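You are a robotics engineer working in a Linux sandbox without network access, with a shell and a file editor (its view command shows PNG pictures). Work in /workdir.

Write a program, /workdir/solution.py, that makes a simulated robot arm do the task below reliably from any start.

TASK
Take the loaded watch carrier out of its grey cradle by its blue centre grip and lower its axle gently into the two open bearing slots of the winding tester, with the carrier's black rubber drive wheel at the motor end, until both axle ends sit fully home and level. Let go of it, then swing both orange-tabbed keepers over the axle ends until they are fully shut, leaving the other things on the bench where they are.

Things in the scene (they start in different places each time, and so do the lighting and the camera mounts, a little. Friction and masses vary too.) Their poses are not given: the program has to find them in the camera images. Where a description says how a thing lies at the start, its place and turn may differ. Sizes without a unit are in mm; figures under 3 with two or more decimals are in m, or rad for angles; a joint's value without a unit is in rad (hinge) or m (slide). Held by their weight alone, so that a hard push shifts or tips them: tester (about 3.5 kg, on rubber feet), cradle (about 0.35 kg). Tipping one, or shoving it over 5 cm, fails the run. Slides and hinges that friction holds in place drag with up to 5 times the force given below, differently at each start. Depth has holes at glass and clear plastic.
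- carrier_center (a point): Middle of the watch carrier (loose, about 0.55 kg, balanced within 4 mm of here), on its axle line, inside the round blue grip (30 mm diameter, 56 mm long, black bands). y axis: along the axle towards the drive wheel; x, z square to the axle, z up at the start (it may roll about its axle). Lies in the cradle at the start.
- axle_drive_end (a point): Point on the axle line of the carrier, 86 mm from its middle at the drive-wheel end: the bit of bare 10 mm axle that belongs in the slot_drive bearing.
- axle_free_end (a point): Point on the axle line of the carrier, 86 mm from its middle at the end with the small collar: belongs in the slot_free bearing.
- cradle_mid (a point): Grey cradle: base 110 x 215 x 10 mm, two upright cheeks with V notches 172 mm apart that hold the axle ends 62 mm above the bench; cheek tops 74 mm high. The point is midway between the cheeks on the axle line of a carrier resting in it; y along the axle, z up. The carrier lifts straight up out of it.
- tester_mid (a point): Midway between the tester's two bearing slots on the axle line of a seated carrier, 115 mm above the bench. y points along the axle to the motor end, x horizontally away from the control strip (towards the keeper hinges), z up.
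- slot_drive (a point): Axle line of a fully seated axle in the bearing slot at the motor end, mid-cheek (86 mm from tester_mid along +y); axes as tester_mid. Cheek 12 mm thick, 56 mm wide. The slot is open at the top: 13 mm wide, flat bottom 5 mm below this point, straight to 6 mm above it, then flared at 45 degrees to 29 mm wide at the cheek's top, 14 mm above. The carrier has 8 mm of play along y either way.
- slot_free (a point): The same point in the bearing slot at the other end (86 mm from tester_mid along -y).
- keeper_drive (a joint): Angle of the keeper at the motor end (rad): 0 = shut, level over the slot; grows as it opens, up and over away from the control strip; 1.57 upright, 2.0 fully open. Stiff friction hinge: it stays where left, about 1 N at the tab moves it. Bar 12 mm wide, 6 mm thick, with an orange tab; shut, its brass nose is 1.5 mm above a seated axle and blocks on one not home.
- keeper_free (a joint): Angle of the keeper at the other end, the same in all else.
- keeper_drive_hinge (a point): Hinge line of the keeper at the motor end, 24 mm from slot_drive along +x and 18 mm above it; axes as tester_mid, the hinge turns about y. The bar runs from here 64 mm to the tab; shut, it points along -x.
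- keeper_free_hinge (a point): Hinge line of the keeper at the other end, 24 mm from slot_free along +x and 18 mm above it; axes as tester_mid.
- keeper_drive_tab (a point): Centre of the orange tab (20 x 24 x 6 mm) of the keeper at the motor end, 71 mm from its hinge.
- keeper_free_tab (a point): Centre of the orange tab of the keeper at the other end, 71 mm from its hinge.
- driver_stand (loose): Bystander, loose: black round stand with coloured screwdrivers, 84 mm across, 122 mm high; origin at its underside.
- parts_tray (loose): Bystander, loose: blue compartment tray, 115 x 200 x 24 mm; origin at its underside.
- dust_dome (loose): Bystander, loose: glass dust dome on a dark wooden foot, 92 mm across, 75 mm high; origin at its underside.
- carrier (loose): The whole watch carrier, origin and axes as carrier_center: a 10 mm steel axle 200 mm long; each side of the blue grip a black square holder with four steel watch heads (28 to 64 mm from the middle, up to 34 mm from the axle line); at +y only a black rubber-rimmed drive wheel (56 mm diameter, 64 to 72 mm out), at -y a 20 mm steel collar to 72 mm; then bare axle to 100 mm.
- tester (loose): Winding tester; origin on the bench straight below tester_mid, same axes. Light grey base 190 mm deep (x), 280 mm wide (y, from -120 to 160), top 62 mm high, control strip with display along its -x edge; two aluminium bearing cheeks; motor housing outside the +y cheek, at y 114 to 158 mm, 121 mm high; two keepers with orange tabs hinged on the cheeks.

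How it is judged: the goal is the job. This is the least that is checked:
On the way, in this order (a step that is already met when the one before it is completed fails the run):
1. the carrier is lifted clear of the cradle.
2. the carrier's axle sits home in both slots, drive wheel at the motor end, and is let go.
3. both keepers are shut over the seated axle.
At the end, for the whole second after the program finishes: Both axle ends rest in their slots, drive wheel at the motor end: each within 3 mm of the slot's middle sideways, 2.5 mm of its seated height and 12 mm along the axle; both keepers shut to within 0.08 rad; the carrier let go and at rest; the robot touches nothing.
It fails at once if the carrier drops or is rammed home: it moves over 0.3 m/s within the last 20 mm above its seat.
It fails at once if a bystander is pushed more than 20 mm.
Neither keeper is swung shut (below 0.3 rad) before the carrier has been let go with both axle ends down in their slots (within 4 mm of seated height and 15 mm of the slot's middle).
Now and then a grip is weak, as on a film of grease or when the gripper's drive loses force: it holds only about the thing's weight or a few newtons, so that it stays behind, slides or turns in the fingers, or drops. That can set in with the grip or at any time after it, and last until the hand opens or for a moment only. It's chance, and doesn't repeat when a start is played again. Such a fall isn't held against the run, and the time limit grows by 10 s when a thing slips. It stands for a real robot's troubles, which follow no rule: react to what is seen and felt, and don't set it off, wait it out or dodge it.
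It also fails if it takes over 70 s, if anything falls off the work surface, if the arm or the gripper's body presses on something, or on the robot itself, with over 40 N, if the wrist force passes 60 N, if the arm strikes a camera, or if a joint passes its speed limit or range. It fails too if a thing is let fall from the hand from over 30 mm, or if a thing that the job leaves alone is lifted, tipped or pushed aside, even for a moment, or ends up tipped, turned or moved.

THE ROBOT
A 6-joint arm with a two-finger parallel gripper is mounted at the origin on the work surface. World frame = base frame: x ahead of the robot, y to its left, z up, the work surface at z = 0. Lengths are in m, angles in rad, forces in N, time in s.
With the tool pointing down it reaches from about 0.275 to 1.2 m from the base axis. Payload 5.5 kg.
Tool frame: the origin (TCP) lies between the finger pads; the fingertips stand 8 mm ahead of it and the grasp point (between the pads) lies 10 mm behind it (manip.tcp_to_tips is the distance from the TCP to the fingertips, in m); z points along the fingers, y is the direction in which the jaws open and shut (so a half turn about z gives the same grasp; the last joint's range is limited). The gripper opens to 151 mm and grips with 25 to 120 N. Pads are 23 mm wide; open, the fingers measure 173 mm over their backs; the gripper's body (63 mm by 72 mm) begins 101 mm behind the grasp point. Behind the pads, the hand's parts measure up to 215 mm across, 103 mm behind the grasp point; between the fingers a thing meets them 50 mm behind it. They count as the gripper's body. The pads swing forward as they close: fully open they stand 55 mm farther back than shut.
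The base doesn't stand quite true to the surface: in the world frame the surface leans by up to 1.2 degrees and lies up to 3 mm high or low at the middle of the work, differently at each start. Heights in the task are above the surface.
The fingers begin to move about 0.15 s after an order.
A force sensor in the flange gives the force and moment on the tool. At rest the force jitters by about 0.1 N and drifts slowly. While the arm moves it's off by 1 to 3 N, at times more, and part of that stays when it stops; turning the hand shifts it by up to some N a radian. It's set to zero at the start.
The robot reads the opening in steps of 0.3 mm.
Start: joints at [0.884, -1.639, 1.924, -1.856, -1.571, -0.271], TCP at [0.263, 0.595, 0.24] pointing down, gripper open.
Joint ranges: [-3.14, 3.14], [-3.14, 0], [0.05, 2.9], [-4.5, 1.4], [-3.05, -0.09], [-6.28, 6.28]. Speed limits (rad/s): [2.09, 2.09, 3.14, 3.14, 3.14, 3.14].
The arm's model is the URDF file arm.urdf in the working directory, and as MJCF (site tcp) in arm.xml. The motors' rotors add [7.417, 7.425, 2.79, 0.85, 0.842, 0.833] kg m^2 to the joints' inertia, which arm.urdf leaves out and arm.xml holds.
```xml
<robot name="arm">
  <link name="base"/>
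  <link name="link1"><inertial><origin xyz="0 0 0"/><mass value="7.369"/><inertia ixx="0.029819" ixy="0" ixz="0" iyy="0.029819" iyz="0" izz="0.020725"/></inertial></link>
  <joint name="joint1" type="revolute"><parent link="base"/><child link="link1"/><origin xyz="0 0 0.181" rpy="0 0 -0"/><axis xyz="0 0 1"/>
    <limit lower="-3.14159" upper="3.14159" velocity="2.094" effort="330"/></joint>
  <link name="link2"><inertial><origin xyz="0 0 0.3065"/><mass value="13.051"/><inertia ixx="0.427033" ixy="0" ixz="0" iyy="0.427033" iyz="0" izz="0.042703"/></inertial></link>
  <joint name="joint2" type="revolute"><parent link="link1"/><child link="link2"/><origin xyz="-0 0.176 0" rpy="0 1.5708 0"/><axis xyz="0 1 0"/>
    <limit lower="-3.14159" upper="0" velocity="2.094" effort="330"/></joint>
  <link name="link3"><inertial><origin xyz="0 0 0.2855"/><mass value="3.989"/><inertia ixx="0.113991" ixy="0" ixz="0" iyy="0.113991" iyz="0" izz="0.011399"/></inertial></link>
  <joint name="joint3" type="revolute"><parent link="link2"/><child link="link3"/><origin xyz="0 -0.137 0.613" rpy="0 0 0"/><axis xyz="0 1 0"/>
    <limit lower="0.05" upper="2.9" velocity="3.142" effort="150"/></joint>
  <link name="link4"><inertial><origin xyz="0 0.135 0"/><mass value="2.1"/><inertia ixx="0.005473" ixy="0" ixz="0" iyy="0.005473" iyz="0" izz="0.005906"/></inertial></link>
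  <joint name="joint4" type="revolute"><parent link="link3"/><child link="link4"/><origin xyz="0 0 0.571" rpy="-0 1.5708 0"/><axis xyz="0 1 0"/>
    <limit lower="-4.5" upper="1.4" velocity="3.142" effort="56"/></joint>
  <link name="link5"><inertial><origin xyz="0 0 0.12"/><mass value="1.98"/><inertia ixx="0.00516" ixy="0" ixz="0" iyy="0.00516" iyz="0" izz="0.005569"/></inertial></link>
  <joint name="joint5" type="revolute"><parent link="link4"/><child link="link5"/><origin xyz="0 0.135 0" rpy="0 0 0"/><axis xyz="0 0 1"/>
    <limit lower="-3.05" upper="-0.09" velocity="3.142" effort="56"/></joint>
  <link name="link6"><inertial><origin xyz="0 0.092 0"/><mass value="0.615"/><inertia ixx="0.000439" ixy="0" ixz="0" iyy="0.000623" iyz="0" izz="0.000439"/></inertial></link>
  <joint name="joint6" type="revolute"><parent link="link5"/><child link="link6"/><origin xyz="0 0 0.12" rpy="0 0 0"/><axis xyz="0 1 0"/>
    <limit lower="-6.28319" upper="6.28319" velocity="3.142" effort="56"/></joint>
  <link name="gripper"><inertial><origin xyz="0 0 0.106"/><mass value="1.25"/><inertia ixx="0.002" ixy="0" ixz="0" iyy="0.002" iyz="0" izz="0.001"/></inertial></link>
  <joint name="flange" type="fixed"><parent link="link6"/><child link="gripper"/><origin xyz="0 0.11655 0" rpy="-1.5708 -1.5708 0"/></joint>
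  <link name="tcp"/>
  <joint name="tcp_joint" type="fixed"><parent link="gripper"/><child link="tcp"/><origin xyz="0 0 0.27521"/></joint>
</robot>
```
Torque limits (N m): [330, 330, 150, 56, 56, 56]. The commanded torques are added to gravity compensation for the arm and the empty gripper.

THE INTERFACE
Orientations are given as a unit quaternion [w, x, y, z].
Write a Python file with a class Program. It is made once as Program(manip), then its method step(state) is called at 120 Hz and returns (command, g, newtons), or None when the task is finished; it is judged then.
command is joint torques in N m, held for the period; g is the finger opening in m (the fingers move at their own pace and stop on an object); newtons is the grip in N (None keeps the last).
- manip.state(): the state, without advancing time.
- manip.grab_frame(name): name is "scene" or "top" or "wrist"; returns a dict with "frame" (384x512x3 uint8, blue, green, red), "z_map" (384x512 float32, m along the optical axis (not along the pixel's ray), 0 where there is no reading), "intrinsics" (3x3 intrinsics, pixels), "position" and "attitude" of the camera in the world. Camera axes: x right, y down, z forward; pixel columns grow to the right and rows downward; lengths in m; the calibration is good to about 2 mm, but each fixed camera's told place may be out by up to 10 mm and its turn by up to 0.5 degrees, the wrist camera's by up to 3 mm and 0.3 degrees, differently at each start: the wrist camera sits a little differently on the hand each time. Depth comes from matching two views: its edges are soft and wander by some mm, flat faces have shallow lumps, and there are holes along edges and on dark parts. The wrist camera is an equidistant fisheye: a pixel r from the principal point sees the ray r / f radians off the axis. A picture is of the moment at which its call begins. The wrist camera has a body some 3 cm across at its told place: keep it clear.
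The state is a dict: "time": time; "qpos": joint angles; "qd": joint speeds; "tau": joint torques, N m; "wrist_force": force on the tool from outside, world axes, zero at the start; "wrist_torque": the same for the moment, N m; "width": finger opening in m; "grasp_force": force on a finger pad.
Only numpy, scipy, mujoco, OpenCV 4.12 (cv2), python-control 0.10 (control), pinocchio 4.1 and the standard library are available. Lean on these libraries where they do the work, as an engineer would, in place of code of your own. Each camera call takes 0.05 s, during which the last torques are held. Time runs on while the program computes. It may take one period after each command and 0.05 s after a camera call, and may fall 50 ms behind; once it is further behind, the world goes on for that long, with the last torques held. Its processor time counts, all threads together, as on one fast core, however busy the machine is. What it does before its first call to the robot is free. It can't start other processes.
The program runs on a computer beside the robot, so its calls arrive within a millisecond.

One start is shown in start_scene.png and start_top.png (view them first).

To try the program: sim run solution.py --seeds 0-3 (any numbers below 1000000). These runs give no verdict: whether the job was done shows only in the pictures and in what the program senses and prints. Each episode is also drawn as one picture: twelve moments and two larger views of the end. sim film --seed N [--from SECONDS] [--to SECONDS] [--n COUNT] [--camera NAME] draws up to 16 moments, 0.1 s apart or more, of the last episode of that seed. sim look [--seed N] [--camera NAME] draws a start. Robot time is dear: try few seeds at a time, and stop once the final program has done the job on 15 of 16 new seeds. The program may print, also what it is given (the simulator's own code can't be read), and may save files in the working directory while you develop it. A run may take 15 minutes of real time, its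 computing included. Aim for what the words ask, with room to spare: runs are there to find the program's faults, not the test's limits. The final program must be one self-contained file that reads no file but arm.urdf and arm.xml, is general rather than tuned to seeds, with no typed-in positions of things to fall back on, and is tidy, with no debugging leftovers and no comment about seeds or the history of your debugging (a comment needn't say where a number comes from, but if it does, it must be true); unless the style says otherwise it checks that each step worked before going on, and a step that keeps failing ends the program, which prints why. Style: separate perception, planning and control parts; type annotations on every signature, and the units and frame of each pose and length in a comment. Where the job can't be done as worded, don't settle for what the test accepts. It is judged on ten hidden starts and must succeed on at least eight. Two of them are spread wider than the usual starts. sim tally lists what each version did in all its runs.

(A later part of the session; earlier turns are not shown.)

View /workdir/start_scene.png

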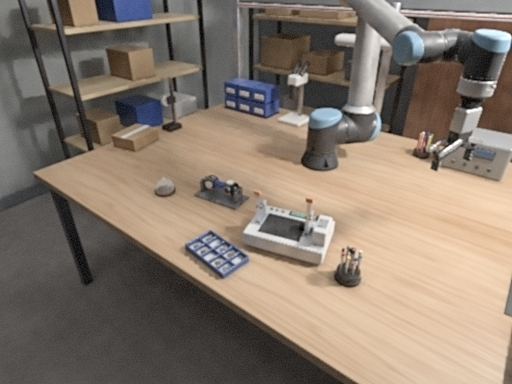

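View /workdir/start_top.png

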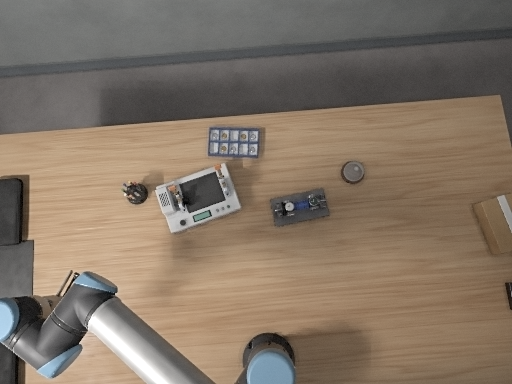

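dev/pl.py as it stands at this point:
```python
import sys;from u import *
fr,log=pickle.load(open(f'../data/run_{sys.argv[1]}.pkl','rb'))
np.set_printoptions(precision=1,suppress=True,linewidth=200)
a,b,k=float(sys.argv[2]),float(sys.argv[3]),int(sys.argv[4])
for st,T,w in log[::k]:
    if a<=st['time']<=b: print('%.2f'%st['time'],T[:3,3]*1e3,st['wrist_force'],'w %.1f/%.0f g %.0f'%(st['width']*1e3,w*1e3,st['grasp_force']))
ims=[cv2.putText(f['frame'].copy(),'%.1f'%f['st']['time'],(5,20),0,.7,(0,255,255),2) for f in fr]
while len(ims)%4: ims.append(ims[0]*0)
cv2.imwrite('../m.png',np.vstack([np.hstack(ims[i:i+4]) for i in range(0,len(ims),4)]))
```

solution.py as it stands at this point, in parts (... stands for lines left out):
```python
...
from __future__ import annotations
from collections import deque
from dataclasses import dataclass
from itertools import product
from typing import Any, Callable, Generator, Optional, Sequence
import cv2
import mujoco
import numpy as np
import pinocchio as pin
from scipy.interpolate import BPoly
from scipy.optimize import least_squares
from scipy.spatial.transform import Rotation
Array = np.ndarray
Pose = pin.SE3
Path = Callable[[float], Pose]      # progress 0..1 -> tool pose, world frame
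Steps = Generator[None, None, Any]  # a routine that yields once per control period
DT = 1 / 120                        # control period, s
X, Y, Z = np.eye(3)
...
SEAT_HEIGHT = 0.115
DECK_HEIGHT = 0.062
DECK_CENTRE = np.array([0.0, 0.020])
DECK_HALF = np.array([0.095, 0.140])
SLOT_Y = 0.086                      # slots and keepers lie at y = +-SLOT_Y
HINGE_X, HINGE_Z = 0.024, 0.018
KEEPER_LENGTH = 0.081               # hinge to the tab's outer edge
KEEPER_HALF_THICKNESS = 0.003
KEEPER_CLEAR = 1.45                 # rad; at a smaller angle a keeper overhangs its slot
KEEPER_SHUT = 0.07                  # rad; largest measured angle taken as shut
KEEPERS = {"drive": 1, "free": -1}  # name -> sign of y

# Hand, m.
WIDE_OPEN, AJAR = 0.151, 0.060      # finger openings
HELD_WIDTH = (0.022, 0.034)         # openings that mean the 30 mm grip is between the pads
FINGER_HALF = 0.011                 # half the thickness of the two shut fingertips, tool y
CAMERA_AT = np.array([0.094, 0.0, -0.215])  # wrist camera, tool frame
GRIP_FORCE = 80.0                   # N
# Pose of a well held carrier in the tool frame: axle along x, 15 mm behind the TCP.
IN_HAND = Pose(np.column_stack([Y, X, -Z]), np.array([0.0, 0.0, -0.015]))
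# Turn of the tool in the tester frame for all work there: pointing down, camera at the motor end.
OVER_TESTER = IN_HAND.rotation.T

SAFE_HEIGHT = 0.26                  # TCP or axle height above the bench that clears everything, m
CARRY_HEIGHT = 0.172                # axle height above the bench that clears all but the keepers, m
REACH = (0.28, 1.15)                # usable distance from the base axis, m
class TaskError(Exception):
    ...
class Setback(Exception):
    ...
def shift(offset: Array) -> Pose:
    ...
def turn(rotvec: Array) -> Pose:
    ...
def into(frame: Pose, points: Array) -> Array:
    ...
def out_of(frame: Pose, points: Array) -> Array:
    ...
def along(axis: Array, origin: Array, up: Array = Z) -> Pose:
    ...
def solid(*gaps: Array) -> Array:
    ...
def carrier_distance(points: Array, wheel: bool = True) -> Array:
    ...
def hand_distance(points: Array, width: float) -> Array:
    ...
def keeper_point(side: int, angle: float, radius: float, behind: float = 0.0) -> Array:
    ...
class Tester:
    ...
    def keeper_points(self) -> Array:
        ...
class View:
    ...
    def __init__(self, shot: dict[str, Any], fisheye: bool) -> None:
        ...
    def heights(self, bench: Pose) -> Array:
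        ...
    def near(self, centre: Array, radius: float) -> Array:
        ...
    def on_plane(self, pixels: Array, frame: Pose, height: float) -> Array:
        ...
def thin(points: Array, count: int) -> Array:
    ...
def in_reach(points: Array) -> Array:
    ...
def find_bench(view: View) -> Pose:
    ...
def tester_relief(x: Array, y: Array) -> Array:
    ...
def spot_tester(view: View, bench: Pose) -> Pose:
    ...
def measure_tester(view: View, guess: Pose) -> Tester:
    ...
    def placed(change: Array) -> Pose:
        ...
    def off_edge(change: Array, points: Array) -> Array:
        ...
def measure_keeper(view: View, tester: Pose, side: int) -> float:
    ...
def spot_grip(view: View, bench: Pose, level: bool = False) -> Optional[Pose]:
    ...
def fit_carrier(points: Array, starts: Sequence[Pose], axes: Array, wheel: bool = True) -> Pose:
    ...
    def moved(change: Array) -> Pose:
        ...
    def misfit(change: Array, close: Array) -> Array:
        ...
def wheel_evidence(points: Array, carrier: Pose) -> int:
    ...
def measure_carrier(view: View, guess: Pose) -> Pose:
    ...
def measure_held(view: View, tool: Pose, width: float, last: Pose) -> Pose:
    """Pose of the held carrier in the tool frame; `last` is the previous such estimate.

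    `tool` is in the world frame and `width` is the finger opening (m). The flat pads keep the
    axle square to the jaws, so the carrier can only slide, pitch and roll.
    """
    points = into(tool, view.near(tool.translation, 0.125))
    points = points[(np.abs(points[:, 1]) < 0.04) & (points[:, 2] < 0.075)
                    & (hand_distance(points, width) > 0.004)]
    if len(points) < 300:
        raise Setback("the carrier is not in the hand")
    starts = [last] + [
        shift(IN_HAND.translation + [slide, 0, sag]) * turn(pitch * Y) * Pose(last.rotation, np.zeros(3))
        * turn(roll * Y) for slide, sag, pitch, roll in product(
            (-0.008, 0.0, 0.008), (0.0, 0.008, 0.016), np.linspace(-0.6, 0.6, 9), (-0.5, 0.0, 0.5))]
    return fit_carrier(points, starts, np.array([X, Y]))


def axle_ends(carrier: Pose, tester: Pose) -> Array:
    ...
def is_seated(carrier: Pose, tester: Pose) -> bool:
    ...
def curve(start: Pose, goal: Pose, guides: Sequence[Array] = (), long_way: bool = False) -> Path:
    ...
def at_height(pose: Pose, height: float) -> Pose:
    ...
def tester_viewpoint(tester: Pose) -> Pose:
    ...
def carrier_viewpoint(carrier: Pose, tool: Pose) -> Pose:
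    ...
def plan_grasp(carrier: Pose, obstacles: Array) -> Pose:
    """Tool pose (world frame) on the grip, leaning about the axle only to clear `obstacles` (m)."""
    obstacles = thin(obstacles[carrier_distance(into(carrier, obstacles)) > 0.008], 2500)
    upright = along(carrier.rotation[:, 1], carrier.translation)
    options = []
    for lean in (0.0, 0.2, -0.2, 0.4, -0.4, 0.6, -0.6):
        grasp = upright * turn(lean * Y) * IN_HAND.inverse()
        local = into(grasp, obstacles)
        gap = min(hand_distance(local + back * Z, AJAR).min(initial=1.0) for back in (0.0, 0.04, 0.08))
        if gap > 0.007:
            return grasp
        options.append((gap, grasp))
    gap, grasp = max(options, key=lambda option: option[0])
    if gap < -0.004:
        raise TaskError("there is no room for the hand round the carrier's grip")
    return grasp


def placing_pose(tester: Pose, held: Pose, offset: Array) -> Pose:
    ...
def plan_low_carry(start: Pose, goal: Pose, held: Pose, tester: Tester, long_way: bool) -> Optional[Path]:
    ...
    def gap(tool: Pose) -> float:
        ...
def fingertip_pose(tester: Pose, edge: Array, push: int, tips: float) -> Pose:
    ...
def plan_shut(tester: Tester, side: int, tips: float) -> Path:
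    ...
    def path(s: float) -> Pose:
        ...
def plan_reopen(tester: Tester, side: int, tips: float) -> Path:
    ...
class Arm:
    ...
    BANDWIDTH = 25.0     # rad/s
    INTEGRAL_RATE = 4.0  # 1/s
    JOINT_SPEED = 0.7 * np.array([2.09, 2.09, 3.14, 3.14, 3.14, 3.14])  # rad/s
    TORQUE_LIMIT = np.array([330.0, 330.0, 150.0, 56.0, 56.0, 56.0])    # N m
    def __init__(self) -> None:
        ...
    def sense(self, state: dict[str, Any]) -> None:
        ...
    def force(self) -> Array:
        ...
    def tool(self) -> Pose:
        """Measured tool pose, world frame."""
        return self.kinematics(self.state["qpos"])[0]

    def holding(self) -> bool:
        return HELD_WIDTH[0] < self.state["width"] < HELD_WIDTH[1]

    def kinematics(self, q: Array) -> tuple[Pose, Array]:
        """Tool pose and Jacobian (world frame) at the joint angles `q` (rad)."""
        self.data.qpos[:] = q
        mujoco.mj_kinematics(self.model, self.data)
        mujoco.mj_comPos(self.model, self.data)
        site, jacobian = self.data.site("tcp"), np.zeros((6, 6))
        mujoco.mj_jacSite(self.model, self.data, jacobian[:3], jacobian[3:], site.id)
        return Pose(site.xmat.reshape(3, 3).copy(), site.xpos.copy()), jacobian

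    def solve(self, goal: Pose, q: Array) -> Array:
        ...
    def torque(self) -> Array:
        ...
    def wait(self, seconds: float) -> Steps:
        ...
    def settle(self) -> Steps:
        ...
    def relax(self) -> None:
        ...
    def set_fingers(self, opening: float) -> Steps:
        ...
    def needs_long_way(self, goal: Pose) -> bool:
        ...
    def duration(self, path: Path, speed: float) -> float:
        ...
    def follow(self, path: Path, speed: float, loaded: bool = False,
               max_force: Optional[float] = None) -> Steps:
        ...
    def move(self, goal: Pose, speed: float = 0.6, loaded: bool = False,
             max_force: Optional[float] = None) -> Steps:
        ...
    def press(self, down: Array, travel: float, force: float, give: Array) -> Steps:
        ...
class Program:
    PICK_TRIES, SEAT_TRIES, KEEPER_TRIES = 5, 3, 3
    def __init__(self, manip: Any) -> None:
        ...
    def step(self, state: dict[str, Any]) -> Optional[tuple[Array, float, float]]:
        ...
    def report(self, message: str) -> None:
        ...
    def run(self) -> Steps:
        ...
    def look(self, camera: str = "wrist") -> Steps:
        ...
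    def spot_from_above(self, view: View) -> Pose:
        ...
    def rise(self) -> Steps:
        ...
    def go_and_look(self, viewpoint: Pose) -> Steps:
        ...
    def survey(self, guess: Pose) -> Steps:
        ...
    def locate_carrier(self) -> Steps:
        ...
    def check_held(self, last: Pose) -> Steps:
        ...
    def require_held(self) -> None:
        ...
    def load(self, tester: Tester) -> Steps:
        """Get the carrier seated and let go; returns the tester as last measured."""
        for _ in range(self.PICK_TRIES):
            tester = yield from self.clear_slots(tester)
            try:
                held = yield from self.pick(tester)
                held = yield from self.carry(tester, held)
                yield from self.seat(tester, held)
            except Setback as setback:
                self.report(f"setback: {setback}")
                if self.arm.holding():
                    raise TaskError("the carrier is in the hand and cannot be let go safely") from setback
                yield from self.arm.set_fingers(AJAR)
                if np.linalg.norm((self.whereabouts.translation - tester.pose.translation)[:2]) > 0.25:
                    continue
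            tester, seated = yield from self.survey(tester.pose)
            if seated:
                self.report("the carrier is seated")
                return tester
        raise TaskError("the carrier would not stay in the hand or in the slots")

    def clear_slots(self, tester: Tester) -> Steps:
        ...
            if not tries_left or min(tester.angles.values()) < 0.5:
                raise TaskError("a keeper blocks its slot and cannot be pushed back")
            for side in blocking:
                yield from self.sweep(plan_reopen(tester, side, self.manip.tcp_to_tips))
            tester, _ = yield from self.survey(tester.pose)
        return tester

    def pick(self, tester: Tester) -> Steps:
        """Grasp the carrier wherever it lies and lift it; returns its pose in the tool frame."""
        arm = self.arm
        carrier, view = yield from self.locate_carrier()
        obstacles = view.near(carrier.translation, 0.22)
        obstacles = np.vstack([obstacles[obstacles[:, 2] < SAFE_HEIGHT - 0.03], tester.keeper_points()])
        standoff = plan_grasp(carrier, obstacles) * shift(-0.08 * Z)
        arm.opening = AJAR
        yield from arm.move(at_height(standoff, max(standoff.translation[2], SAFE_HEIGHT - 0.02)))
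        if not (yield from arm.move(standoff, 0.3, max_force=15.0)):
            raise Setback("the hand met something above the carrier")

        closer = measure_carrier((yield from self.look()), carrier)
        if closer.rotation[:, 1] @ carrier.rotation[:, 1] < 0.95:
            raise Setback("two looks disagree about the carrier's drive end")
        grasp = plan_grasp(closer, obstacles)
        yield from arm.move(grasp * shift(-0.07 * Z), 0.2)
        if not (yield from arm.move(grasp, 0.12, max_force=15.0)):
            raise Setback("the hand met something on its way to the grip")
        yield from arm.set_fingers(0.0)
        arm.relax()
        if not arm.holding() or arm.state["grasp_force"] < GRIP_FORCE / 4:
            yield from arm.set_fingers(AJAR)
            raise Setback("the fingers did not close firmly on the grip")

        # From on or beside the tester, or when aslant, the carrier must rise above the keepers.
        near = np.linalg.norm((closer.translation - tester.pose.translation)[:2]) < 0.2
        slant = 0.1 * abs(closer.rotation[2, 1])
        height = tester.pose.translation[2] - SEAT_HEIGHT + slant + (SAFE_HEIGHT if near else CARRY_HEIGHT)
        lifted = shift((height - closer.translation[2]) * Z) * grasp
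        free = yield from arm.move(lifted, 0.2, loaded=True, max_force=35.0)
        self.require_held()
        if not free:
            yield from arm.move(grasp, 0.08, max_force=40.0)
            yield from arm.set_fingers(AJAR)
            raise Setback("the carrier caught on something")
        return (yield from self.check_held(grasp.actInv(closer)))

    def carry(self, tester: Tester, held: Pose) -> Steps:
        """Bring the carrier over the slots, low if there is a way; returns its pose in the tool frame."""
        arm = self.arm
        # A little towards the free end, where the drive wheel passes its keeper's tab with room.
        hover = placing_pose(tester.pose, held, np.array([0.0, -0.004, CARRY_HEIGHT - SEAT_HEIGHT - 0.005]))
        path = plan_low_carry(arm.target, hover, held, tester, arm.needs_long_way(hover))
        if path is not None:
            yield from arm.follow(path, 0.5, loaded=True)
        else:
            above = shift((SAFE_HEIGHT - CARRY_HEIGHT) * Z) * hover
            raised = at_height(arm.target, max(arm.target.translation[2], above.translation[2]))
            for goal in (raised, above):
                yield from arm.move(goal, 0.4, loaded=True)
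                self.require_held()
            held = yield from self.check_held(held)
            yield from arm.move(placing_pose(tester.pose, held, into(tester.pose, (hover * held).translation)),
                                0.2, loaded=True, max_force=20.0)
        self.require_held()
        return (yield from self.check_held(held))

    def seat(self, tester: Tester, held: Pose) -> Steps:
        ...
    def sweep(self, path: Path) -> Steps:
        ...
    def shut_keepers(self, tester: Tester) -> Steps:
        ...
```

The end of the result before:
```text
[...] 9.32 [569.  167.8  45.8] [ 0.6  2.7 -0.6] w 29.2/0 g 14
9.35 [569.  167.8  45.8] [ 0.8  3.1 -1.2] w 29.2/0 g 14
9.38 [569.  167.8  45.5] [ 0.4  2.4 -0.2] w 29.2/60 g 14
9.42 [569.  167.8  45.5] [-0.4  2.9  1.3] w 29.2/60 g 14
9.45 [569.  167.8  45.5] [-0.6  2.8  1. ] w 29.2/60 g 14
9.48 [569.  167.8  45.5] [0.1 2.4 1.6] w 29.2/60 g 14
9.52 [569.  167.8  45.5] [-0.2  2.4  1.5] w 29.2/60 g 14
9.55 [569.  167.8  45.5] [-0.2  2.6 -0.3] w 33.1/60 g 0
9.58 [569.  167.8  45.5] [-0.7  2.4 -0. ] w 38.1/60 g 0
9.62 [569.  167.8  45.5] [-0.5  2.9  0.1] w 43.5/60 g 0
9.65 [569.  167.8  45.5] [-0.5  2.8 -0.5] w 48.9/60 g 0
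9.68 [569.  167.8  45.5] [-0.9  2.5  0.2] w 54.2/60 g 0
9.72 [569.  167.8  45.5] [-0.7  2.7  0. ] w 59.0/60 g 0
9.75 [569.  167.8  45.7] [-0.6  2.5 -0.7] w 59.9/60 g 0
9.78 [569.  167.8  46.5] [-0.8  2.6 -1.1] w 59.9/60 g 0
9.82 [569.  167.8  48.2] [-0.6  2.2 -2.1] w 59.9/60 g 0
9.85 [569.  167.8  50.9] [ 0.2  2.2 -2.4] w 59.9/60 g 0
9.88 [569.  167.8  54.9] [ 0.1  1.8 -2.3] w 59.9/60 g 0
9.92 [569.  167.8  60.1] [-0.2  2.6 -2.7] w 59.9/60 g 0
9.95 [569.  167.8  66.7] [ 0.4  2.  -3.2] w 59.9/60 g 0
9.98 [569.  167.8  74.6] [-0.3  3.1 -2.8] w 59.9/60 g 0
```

```bash
cd /workdir; python - <<'E'
s=open('solution.py').read()
def rep(a,b):
    global s
    assert s.count(a)==1,a
    s=s.replace(a,b)
rep('''axle along x, 15 mm behind the TCP.
IN_HAND = Pose(np.column_stack([Y, X, -Z]), np.array([0.0, 0.0, -0.015]))''','''axle along x, 21 mm behind the TCP.
IN_HAND = Pose(np.column_stack([Y, X, -Z]), np.array([0.0, 0.0, -0.021]))''')
rep("(0.0, 0.008, 0.016), np.linspace","(0.0, 0.007, 0.014, 0.021), np.linspace")
rep('''    """Tool pose (world frame) on the grip, leaning about the axle only to clear `obstacles` (m)."""''','''    """Tool pose (world frame) on the grip of `carrier` (world frame).

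    The grasp is upright and deep, unless it must lean about the axle or be shallower to clear
    `obstacles` (points, m, world frame).
    """''')
rep('''    for lean in (0.0, 0.2, -0.2, 0.4, -0.4, 0.6, -0.6):
        grasp = upright * turn(lean * Y) * IN_HAND.inverse()
''','''    for lean, short in product((0.0, 0.2, -0.2, 0.4, -0.4, 0.6, -0.6), (0.0, 0.007)):  # rad, m
        grasp = upright * turn(lean * Y) * IN_HAND.inverse() * shift(-short * Z)
''')
rep('''    def kinematics(self''','''    def holding_firmly(self) -> bool:
        return self.holding() and self.state["grasp_force"] > GRIP_FORCE / 2

    def kinematics(self''')
a=s.index("        if not arm.holding() or arm.state");b=s.index("    def carry(self")
s=s[:a]+'''        if not arm.holding_firmly():
            yield from arm.set_fingers(AJAR)
            raise Setback("the fingers did not close firmly on the grip")
        return closer

    def lift(self, tester: Tester, carrier: Pose) -> Steps:
        """Lift the grasped `carrier` (world frame); returns its pose in the tool frame.

        If the hold proves poor, the carrier is put back where it was.
        """
        arm = self.arm
        held = arm.target.actInv(carrier)
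        # From on or beside the tester the carrier must rise above the keepers.
        near = np.linalg.norm((carrier.translation - tester.pose.translation)[:2]) < 0.2
        slant = 0.1 * abs(carrier.rotation[2, 1])
        height = tester.pose.translation[2] - SEAT_HEIGHT + slant + (SAFE_HEIGHT if near else CARRY_HEIGHT)
        free = yield from arm.move(shift((height - carrier.translation[2]) * Z) * arm.target, 0.2,
                                   loaded=True, max_force=35.0)
        held = yield from self.check_held(held)
        if free and arm.holding_firmly() and held.translation[2] < -0.007:
            return held
        drop = (arm.target * held).translation - carrier.translation
        yield from arm.move(shift(min(drop[2], 0.01) * Z - drop) * arm.target, 0.2, loaded=True, max_force=20.0)
        yield from arm.press(-Z, 0.015, 10.0, np.zeros(3))
        yield from arm.set_fingers(AJAR)
        raise Setback("the hold was poor, so the carrier was put back")

'''+s[b:]
rep('''    def pick(self, tester: Tester) -> Steps:
        """Grasp the carrier wherever it lies and lift it; returns its pose in the tool frame."""''','''    def grasp(self, tester: Tester) -> Steps:
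        """Close the fingers on the carrier wherever it lies; returns its pose (world frame)."""''')
rep('''                held = yield from self.pick(tester)
''','''                carrier = yield from self.grasp(tester)
                held = yield from self.lift(tester, carrier)
''')
open('solution.py','w').write(s)
E
cat > dev/drop.py <<'E'

_carry=Program.carry
def _c(s,*a):
    if not hasattr(s,'t0'): s.t0=s.arm.state['time']
    return (yield from _carry(s,*a))
Program.carry=_c
def _f(s,st,r):
    if hasattr(s,'t0') and 0<st['time']-s.t0-DELAY<0.3: return r[0],0.04,r[2]
    return r
Program.fault=_f
E
cat > dev/mk.sh <<'E'
# usage: mk.sh delay seed
(cat solution.py dev/hook.py dev/drop.py; echo "DELAY=$1") > dev/drop_$2.py; sim run dev/drop_$2.py --seeds $2
E
sh dev/mk.sh 0.0 10; sh dev/mk.sh 0.7 11;  sh dev/mk.sh 1.1 12; sh dev/mk.sh 1.5 13
```

```text
seed 10: ran (37.49 s, 0.39 s of it while the program computed)
  peaks (forces smoothed over 0.04 s; joint_speed as a share of its limit): {'wrist_N': 15.29, 'joint_speed': 0.71}
  printed:
      2.4 s  measure_tester [485.8 139.2 119. ] yaw 78.1 el 0.2 keepers 1.927 1.948
      3.7 s  measure_carrier [ 457.8 -117.8   63.7] yaw 104.1 el 0.7 wheel 144/0
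      5.3 s  measure_carrier [ 458.6 -118.3   63.4] yaw 103.8 el 0.5 wheel 397/0
      8.8 s  measure_held [  0.   -2.5 -20.3] yaw -0.0 el 0.1 Fz -6.0 grip 81 w 27.1
      8.8 s  plan_low_carry True
      9.5 s  setback: the carrier slipped out of the fingers
     11.7 s  measure_carrier [ 416.5 -121.    36.5] yaw 35.0 el 5.6 wheel 98/0
     14.0 s  measure_carrier [ 417.  -117.7   36. ] yaw 35.4 el 5.6 wheel 396/0
     17.8 s  measure_held [  0.3  -2.6 -13. ] yaw 0.0 el 0.1 Fz -6.7 grip 81 w 26.5
     17.8 s  plan_low_carry True
     19.6 s  measure_held [  0.3  -2.4 -12.9] yaw 0.0 el 0.1 Fz -5.6 grip 81 w 26.5
     22.0 s  press True moved [  0.4   0.1 -20.8] F [-1.1 -0.3 13.1]
     22.2 s  measure_held [  0.4  -2.4 -13. ] yaw 0.0 el 0.1 Fz 3.4 grip 82 w 26.5
     22.2 s  is_seated True [ 0.8  0.2 -0.8  0.8  0.2 -0.7]
     24.4 s  measure_tester [486.  138.6 118.9] yaw 78.2 el 0.2 keepers 1.924 1.942
     24.4 s  measure_carrier [485.4 139.2 118.5] yaw 78.0 el -0.0 wheel 235/0
     24.4 s  is_seated True [-0.5  0.4 -0.8 -0.9  0.4  0. ]
     24.4 s  the carrier is seated
     28.9 s  press True moved [-0.2  0.2 -6.6] F [-7.4  0.5 12.7]
     33.9 s  press True moved [-0.2  0.  -6.9] F [-6.7  1.4 13.1]
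     36.0 s  measure_tester [485.9 138.2 119. ] yaw 78.3 el 0.2 keepers 0.017 0.016
     36.0 s  measure_carrier [485.4 139.3 118.6] yaw 78.2 el 0.1 wheel 223/0
     36.0 s  is_seated True [-0.6  0.9 -0.6 -1.   0.9 -0.2]
     36.0 s  done: the carrier is seated and both keepers are shut
    log 15474
seed 10 drawn, picture: /workdir/pics/film_17_10.png
1 run
seed 11: ran (38.35 s, 0.22 s of it while the program computed)
  peaks (forces smoothed over 0.04 s; joint_speed as a share of its limit): {'wrist_N': 14.57, 'joint_speed': 0.71}
  printed:
      2.5 s  measure_tester [480.5  99.4 109.7] yaw 73.8 el -0.3 keepers 1.741 1.693
      4.1 s  measure_carrier [ 445.5 -262.7   58.3] yaw 75.0 el -0.3 wheel 159/0
      5.8 s  measure_carrier [ 444.8 -262.9   58.6] yaw 75.1 el -0.3 wheel 382/0
      9.1 s  measure_held [  0.5   0.8 -20.5] yaw 0.0 el 0.2 Fz -6.3 grip 81 w 27.1
      9.1 s  plan_low_carry True
     10.3 s  setback: the carrier slipped out of the fingers
     12.5 s  measure_tester [481.  100.6 109.7] yaw 73.6 el -0.3 keepers 1.743 1.681
     13.8 s  measure_carrier [ 358.9 -107.6   22.4] yaw 64.4 el -0.1 wheel 120/0
     15.6 s  measure_carrier [ 358.2 -107.7   22.8] yaw 64.2 el -0.0 wheel 384/0
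     19.3 s  measure_held [  0.2   0.8 -13.3] yaw -0.0 el 0.1 Fz -6.3 grip 81 w 26.5
     19.3 s  plan_low_carry True
     20.9 s  measure_held [  0.1   0.5 -13.3] yaw -0.0 el 0.1 Fz -5.8 grip 81 w 26.5
     23.2 s  press True moved [  0.9  -0.3 -19.9] F [-1.1  0.1 12.7]
     23.4 s  measure_held [  0.2   0.8 -13.3] yaw -0.0 el 0.1 Fz 2.4 grip 82 w 26.5
     23.4 s  is_seated True [1.  0.1 0.1 1.  0.1 0.1]
     25.7 s  measure_tester [481.2 100.7 109.7] yaw 73.9 el -0.3 keepers 1.739 1.677
     25.7 s  measure_carrier [482.2  99.9 109.7] yaw 74.3 el -0.4 wheel 227/0
     25.7 s  is_seated True [ 0.5 -0.4 -0.1  1.9 -0.4  0.1]
     25.7 s  the carrier is seated
     30.0 s  press True moved [-0.   0.1 -6.1] F [-7.   1.2 12.6]
     34.7 s  press True moved [ 0.2 -0.1 -6.5] F [-5.1  2.1 12.8]
     36.8 s  measure_tester [480.9 100.2 109.7] yaw 73.7 el -0.3 keepers 0.031 0.027
     36.8 s  measure_carrier [482.2  99.6 109.6] yaw 73.8 el -0.4 wheel 213/0
     36.8 s  is_seated True [ 1.2 -0.2 -0.2  1.5 -0.2  0.1]
     36.8 s  done: the carrier is seated and both keepers are shut
    log 16787
seed 11 drawn, picture: /workdir/pics/film_18_11.png
1 run
seed 12: ran (35.51 s, 0.45 s of it while the program computed)
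  peaks (forces smoothed over 0.04 s; joint_speed as a share of its limit): {'wrist_N': 28.74, 'joint_speed': 0.69}
  printed:
      3.5 s  measure_tester [ 420.8 -134.6  116.7] yaw 78.9 el -0.5 keepers 1.728 1.798
      4.9 s  measure_carrier [540.6 277.5  60.8] yaw 74.8 el -0.4 wheel 126/1
      6.5 s  measure_carrier [541.2 276.6  61.1] yaw 74.8 el -0.5 wheel 437/0
      9.9 s  measure_held [  0.3  -0.8 -20.5] yaw -0.0 el -0.0 Fz -6.6 grip 81 w 26.8
      9.9 s  plan_low_carry True
     11.5 s  setback: the carrier slipped out of the fingers
     13.6 s  measure_tester [ 420.3 -134.   116.7] yaw 78.9 el -0.5 keepers 1.737 1.798
     14.4 s  measure_carrier [381.6 -16.7  89.7] yaw 75.5 el -0.5 wheel 134/3
     16.0 s  measure_carrier [381.6 -17.5  89.6] yaw 74.7 el -0.4 wheel 392/0
     16.9 s  setback: the hand met something on its way to the grip
     18.8 s  measure_tester [ 420.2 -133.5  116.7] yaw 78.9 el -0.5 keepers 1.738 1.800
     19.5 s  measure_carrier [381.6 -17.   89.7] yaw 75.0 el -0.4 wheel 141/1
     21.1 s  measure_carrier [381.7 -17.3  89.6] yaw 75.3 el -0.5 wheel 361/0
     22.0 s  setback: the hand met something on its way to the grip
     23.8 s  measure_tester [ 420.5 -133.2  116.6] yaw 79.0 el -0.5 keepers 1.736 1.798
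     24.6 s  measure_carrier [381.5 -16.9  89.7] yaw 75.1 el -0.3 wheel 152/0
     26.2 s  measure_carrier [381.8 -17.4  89.6] yaw 74.8 el -0.4 wheel 357/0
     27.1 s  setback: the hand met something on its way to the grip
     29.0 s  measure_tester [ 420.3 -134.   116.7] yaw 78.9 el -0.5 keepers 1.737 1.797
     29.7 s  measure_carrier [381.8 -17.   89.6] yaw 75.3 el -0.4 wheel 121/1
     31.3 s  measure_carrier [382.1 -17.3  89.5] yaw 75.1 el -0.5 wheel 408/0
     32.3 s  setback: the hand met something on its way to the grip
     34.1 s  measure_tester [ 420.7 -133.8  116.7] yaw 78.7 el -0.5 keepers 1.732 1.796
     34.1 s  giving up: the carrier would not stay in the hand or in the slots
    log 18100
seed 12 drawn, picture: /workdir/pics/film_19_12.png
1 run
seed 13: ran (46.35 s, 0.35 s of it while the program computed)
  peaks (forces smoothed over 0.04 s; joint_speed as a share of its limit): {'wrist_N': 14.73, 'joint_speed': 0.7}
  printed:
      3.7 s  measure_tester [ 508.9 -264.8  115.3] yaw 81.9 el 0.3 keepers 1.803 1.949
      5.5 s  measure_carrier [556.2 258.6  64.7] yaw 70.2 el 0.1 wheel 104/0
      7.1 s  measure_carrier [555.3 257.6  64.6] yaw 70.4 el 0.2 wheel 457/0
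     10.4 s  measure_held [  0.    1.2 -20.6] yaw 0.0 el 0.1 Fz -5.9 grip 81 w 27.1
     10.4 s  plan_low_carry True
     12.4 s  setback: the carrier slipped out of the fingers
     14.6 s  measure_tester [ 509.1 -265.8  115.3] yaw 82.1 el 0.4 keepers 1.802 1.944
     21.2 s  measure_carrier [482.7 -16.   47. ] yaw 88.5 el -14.4 wheel 97/0
     23.0 s  measure_carrier [482.3 -17.3  47.1] yaw 87.9 el -14.3 wheel 433/0
     26.8 s  measure_held [ -0.    1.3 -20.5] yaw -0.0 el 0.1 Fz -5.6 grip 81 w 27.1
     26.8 s  plan_low_carry True
     28.4 s  measure_held [ -0.    1.2 -20.4] yaw -0.0 el 0.1 Fz -5.1 grip 81 w 27.1
     30.7 s  press True moved [  0.3  -0.3 -19.7] F [-1.2  1.1 12.9]
     30.9 s  measure_held [  0.1   1.1 -20.5] yaw -0.0 el 0.1 Fz 3.5 grip 82 w 27.1
     30.9 s  is_seated True [ 0.4 -0.3  0.3  0.5 -0.3  0.6]
     33.2 s  measure_tester [ 508.8 -265.3  115.3] yaw 82.0 el 0.3 keepers 1.801 1.954
     33.2 s  measure_carrier [ 510.  -265.6  115.5] yaw 82.1 el 0.3 wheel 198/0
     33.2 s  is_seated True [ 0.9 -0.1  0.1  1.5 -0.1  0.3]
     33.2 s  the carrier is seated
     37.7 s  press True moved [-0.4 -0.1 -8.1] F [-8.4  2.8 12.6]
     42.7 s  press True moved [-0.4 -0.2 -7.7] F [-6.9  3.1 12.8]
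     44.8 s  measure_tester [ 509.  -264.7  115.3] yaw 82.0 el 0.3 keepers 0.032 0.023
     44.8 s  measure_carrier [ 509.8 -265.9  115.5] yaw 82.3 el 0.3 wheel 243/0
     44.8 s  is_seated True [ 0.6 -1.1  0.2  1.3 -1.1  0.4]
     44.8 s  done: the carrier is seated and both keepers are shut
    log 19658
seed 13 drawn, picture: /workdir/pics/film_20_13.png
1 run
```

```bash
cd /workdir/dev; python pl.py 19658 0 0 1; cp ../m.png ../m2.png; python pl.py 18100 16 17.2 6; python -c "
import cv2;cv2.imwrite('../m.png',cv2.imread('../m.png')[:768])"
```

View /workdir/m.png

View /workdir/m2.png

```text
0.00 [262.1 594.1 239.1] [0. 0. 0.] w 150.8/151 g 0
16.11 [369.1 -12.9 154.1] [-0.5  0.1  1.5] w 59.9/60 g 0
16.16 [369.4 -13.1 152.5] [-0.5 -0.2  1.3] w 59.9/60 g 0
16.21 [370.  -13.5 149.8] [ 0.1 -0.2  1.1] w 59.9/60 g 0
16.26 [370.5 -13.9 147. ] [-0.2 -0.2 -0.7] w 59.9/60 g 0
16.31 [370.9 -14.1 145.1] [ 0.2 -0.5 -1.3] w 59.9/60 g 0
16.36 [371.  -14.2 144.5] [ 0.2 -0.3 -0.4] w 59.9/60 g 0
16.41 [371.  -14.2 144.5] [-0.3 -0.1  0.7] w 59.9/60 g 0
16.46 [371.1 -14.2 144.2] [-0.3 -0.1  0.2] w 59.9/60 g 0
16.51 [371.2 -14.3 143.5] [-0.3  0.1  0.5] w 59.9/60 g 0
16.56 [371.5 -14.3 142. ] [-0.3  0.   1. ] w 59.9/60 g 0
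16.61 [371.9 -14.5 139.8] [-0.5  0.2  1. ] w 59.9/60 g 0
16.66 [372.5 -14.7 136.7] [-0.2  0.3  0.9] w 59.9/60 g 0
16.71 [373.3 -14.9 132.9] [-0.5 -1.1  0.7] w 59.9/60 g 0
16.76 [374.1 -15.2 128.3] [-0.3 -0.2  0.9] w 59.9/60 g 0
16.81 [375.1 -15.5 123.2] [-0.8 -0.3  0.1] w 59.9/60 g 0
16.86 [376.2 -15.8 117.6] [-0.7 -0.5  1.2] w 59.9/60 g 0
16.91 [377.3 -16.2 112. ] [-20.6   7.   37.2] w 59.9/60 g 20
16.96 [377.4 -16.2 111.5] [-1.4  1.8 19.8] w 59.9/60 g 9
17.01 [377.4 -16.2 112.3] [ 1.1 -0.1  5.6] w 59.9/60 g 3
17.06 [377.4 -16.2 115.2] [-0.1 -0.8 -2.2] w 59.9/60 g 0
17.11 [377.4 -16.2 120.8] [-0.5 -0.3 -3.4] w 59.9/60 g 0
17.16 [377.4 -16.2 129.4] [-0.6 -0.9 -3.5] w 59.9/60 g 0
```

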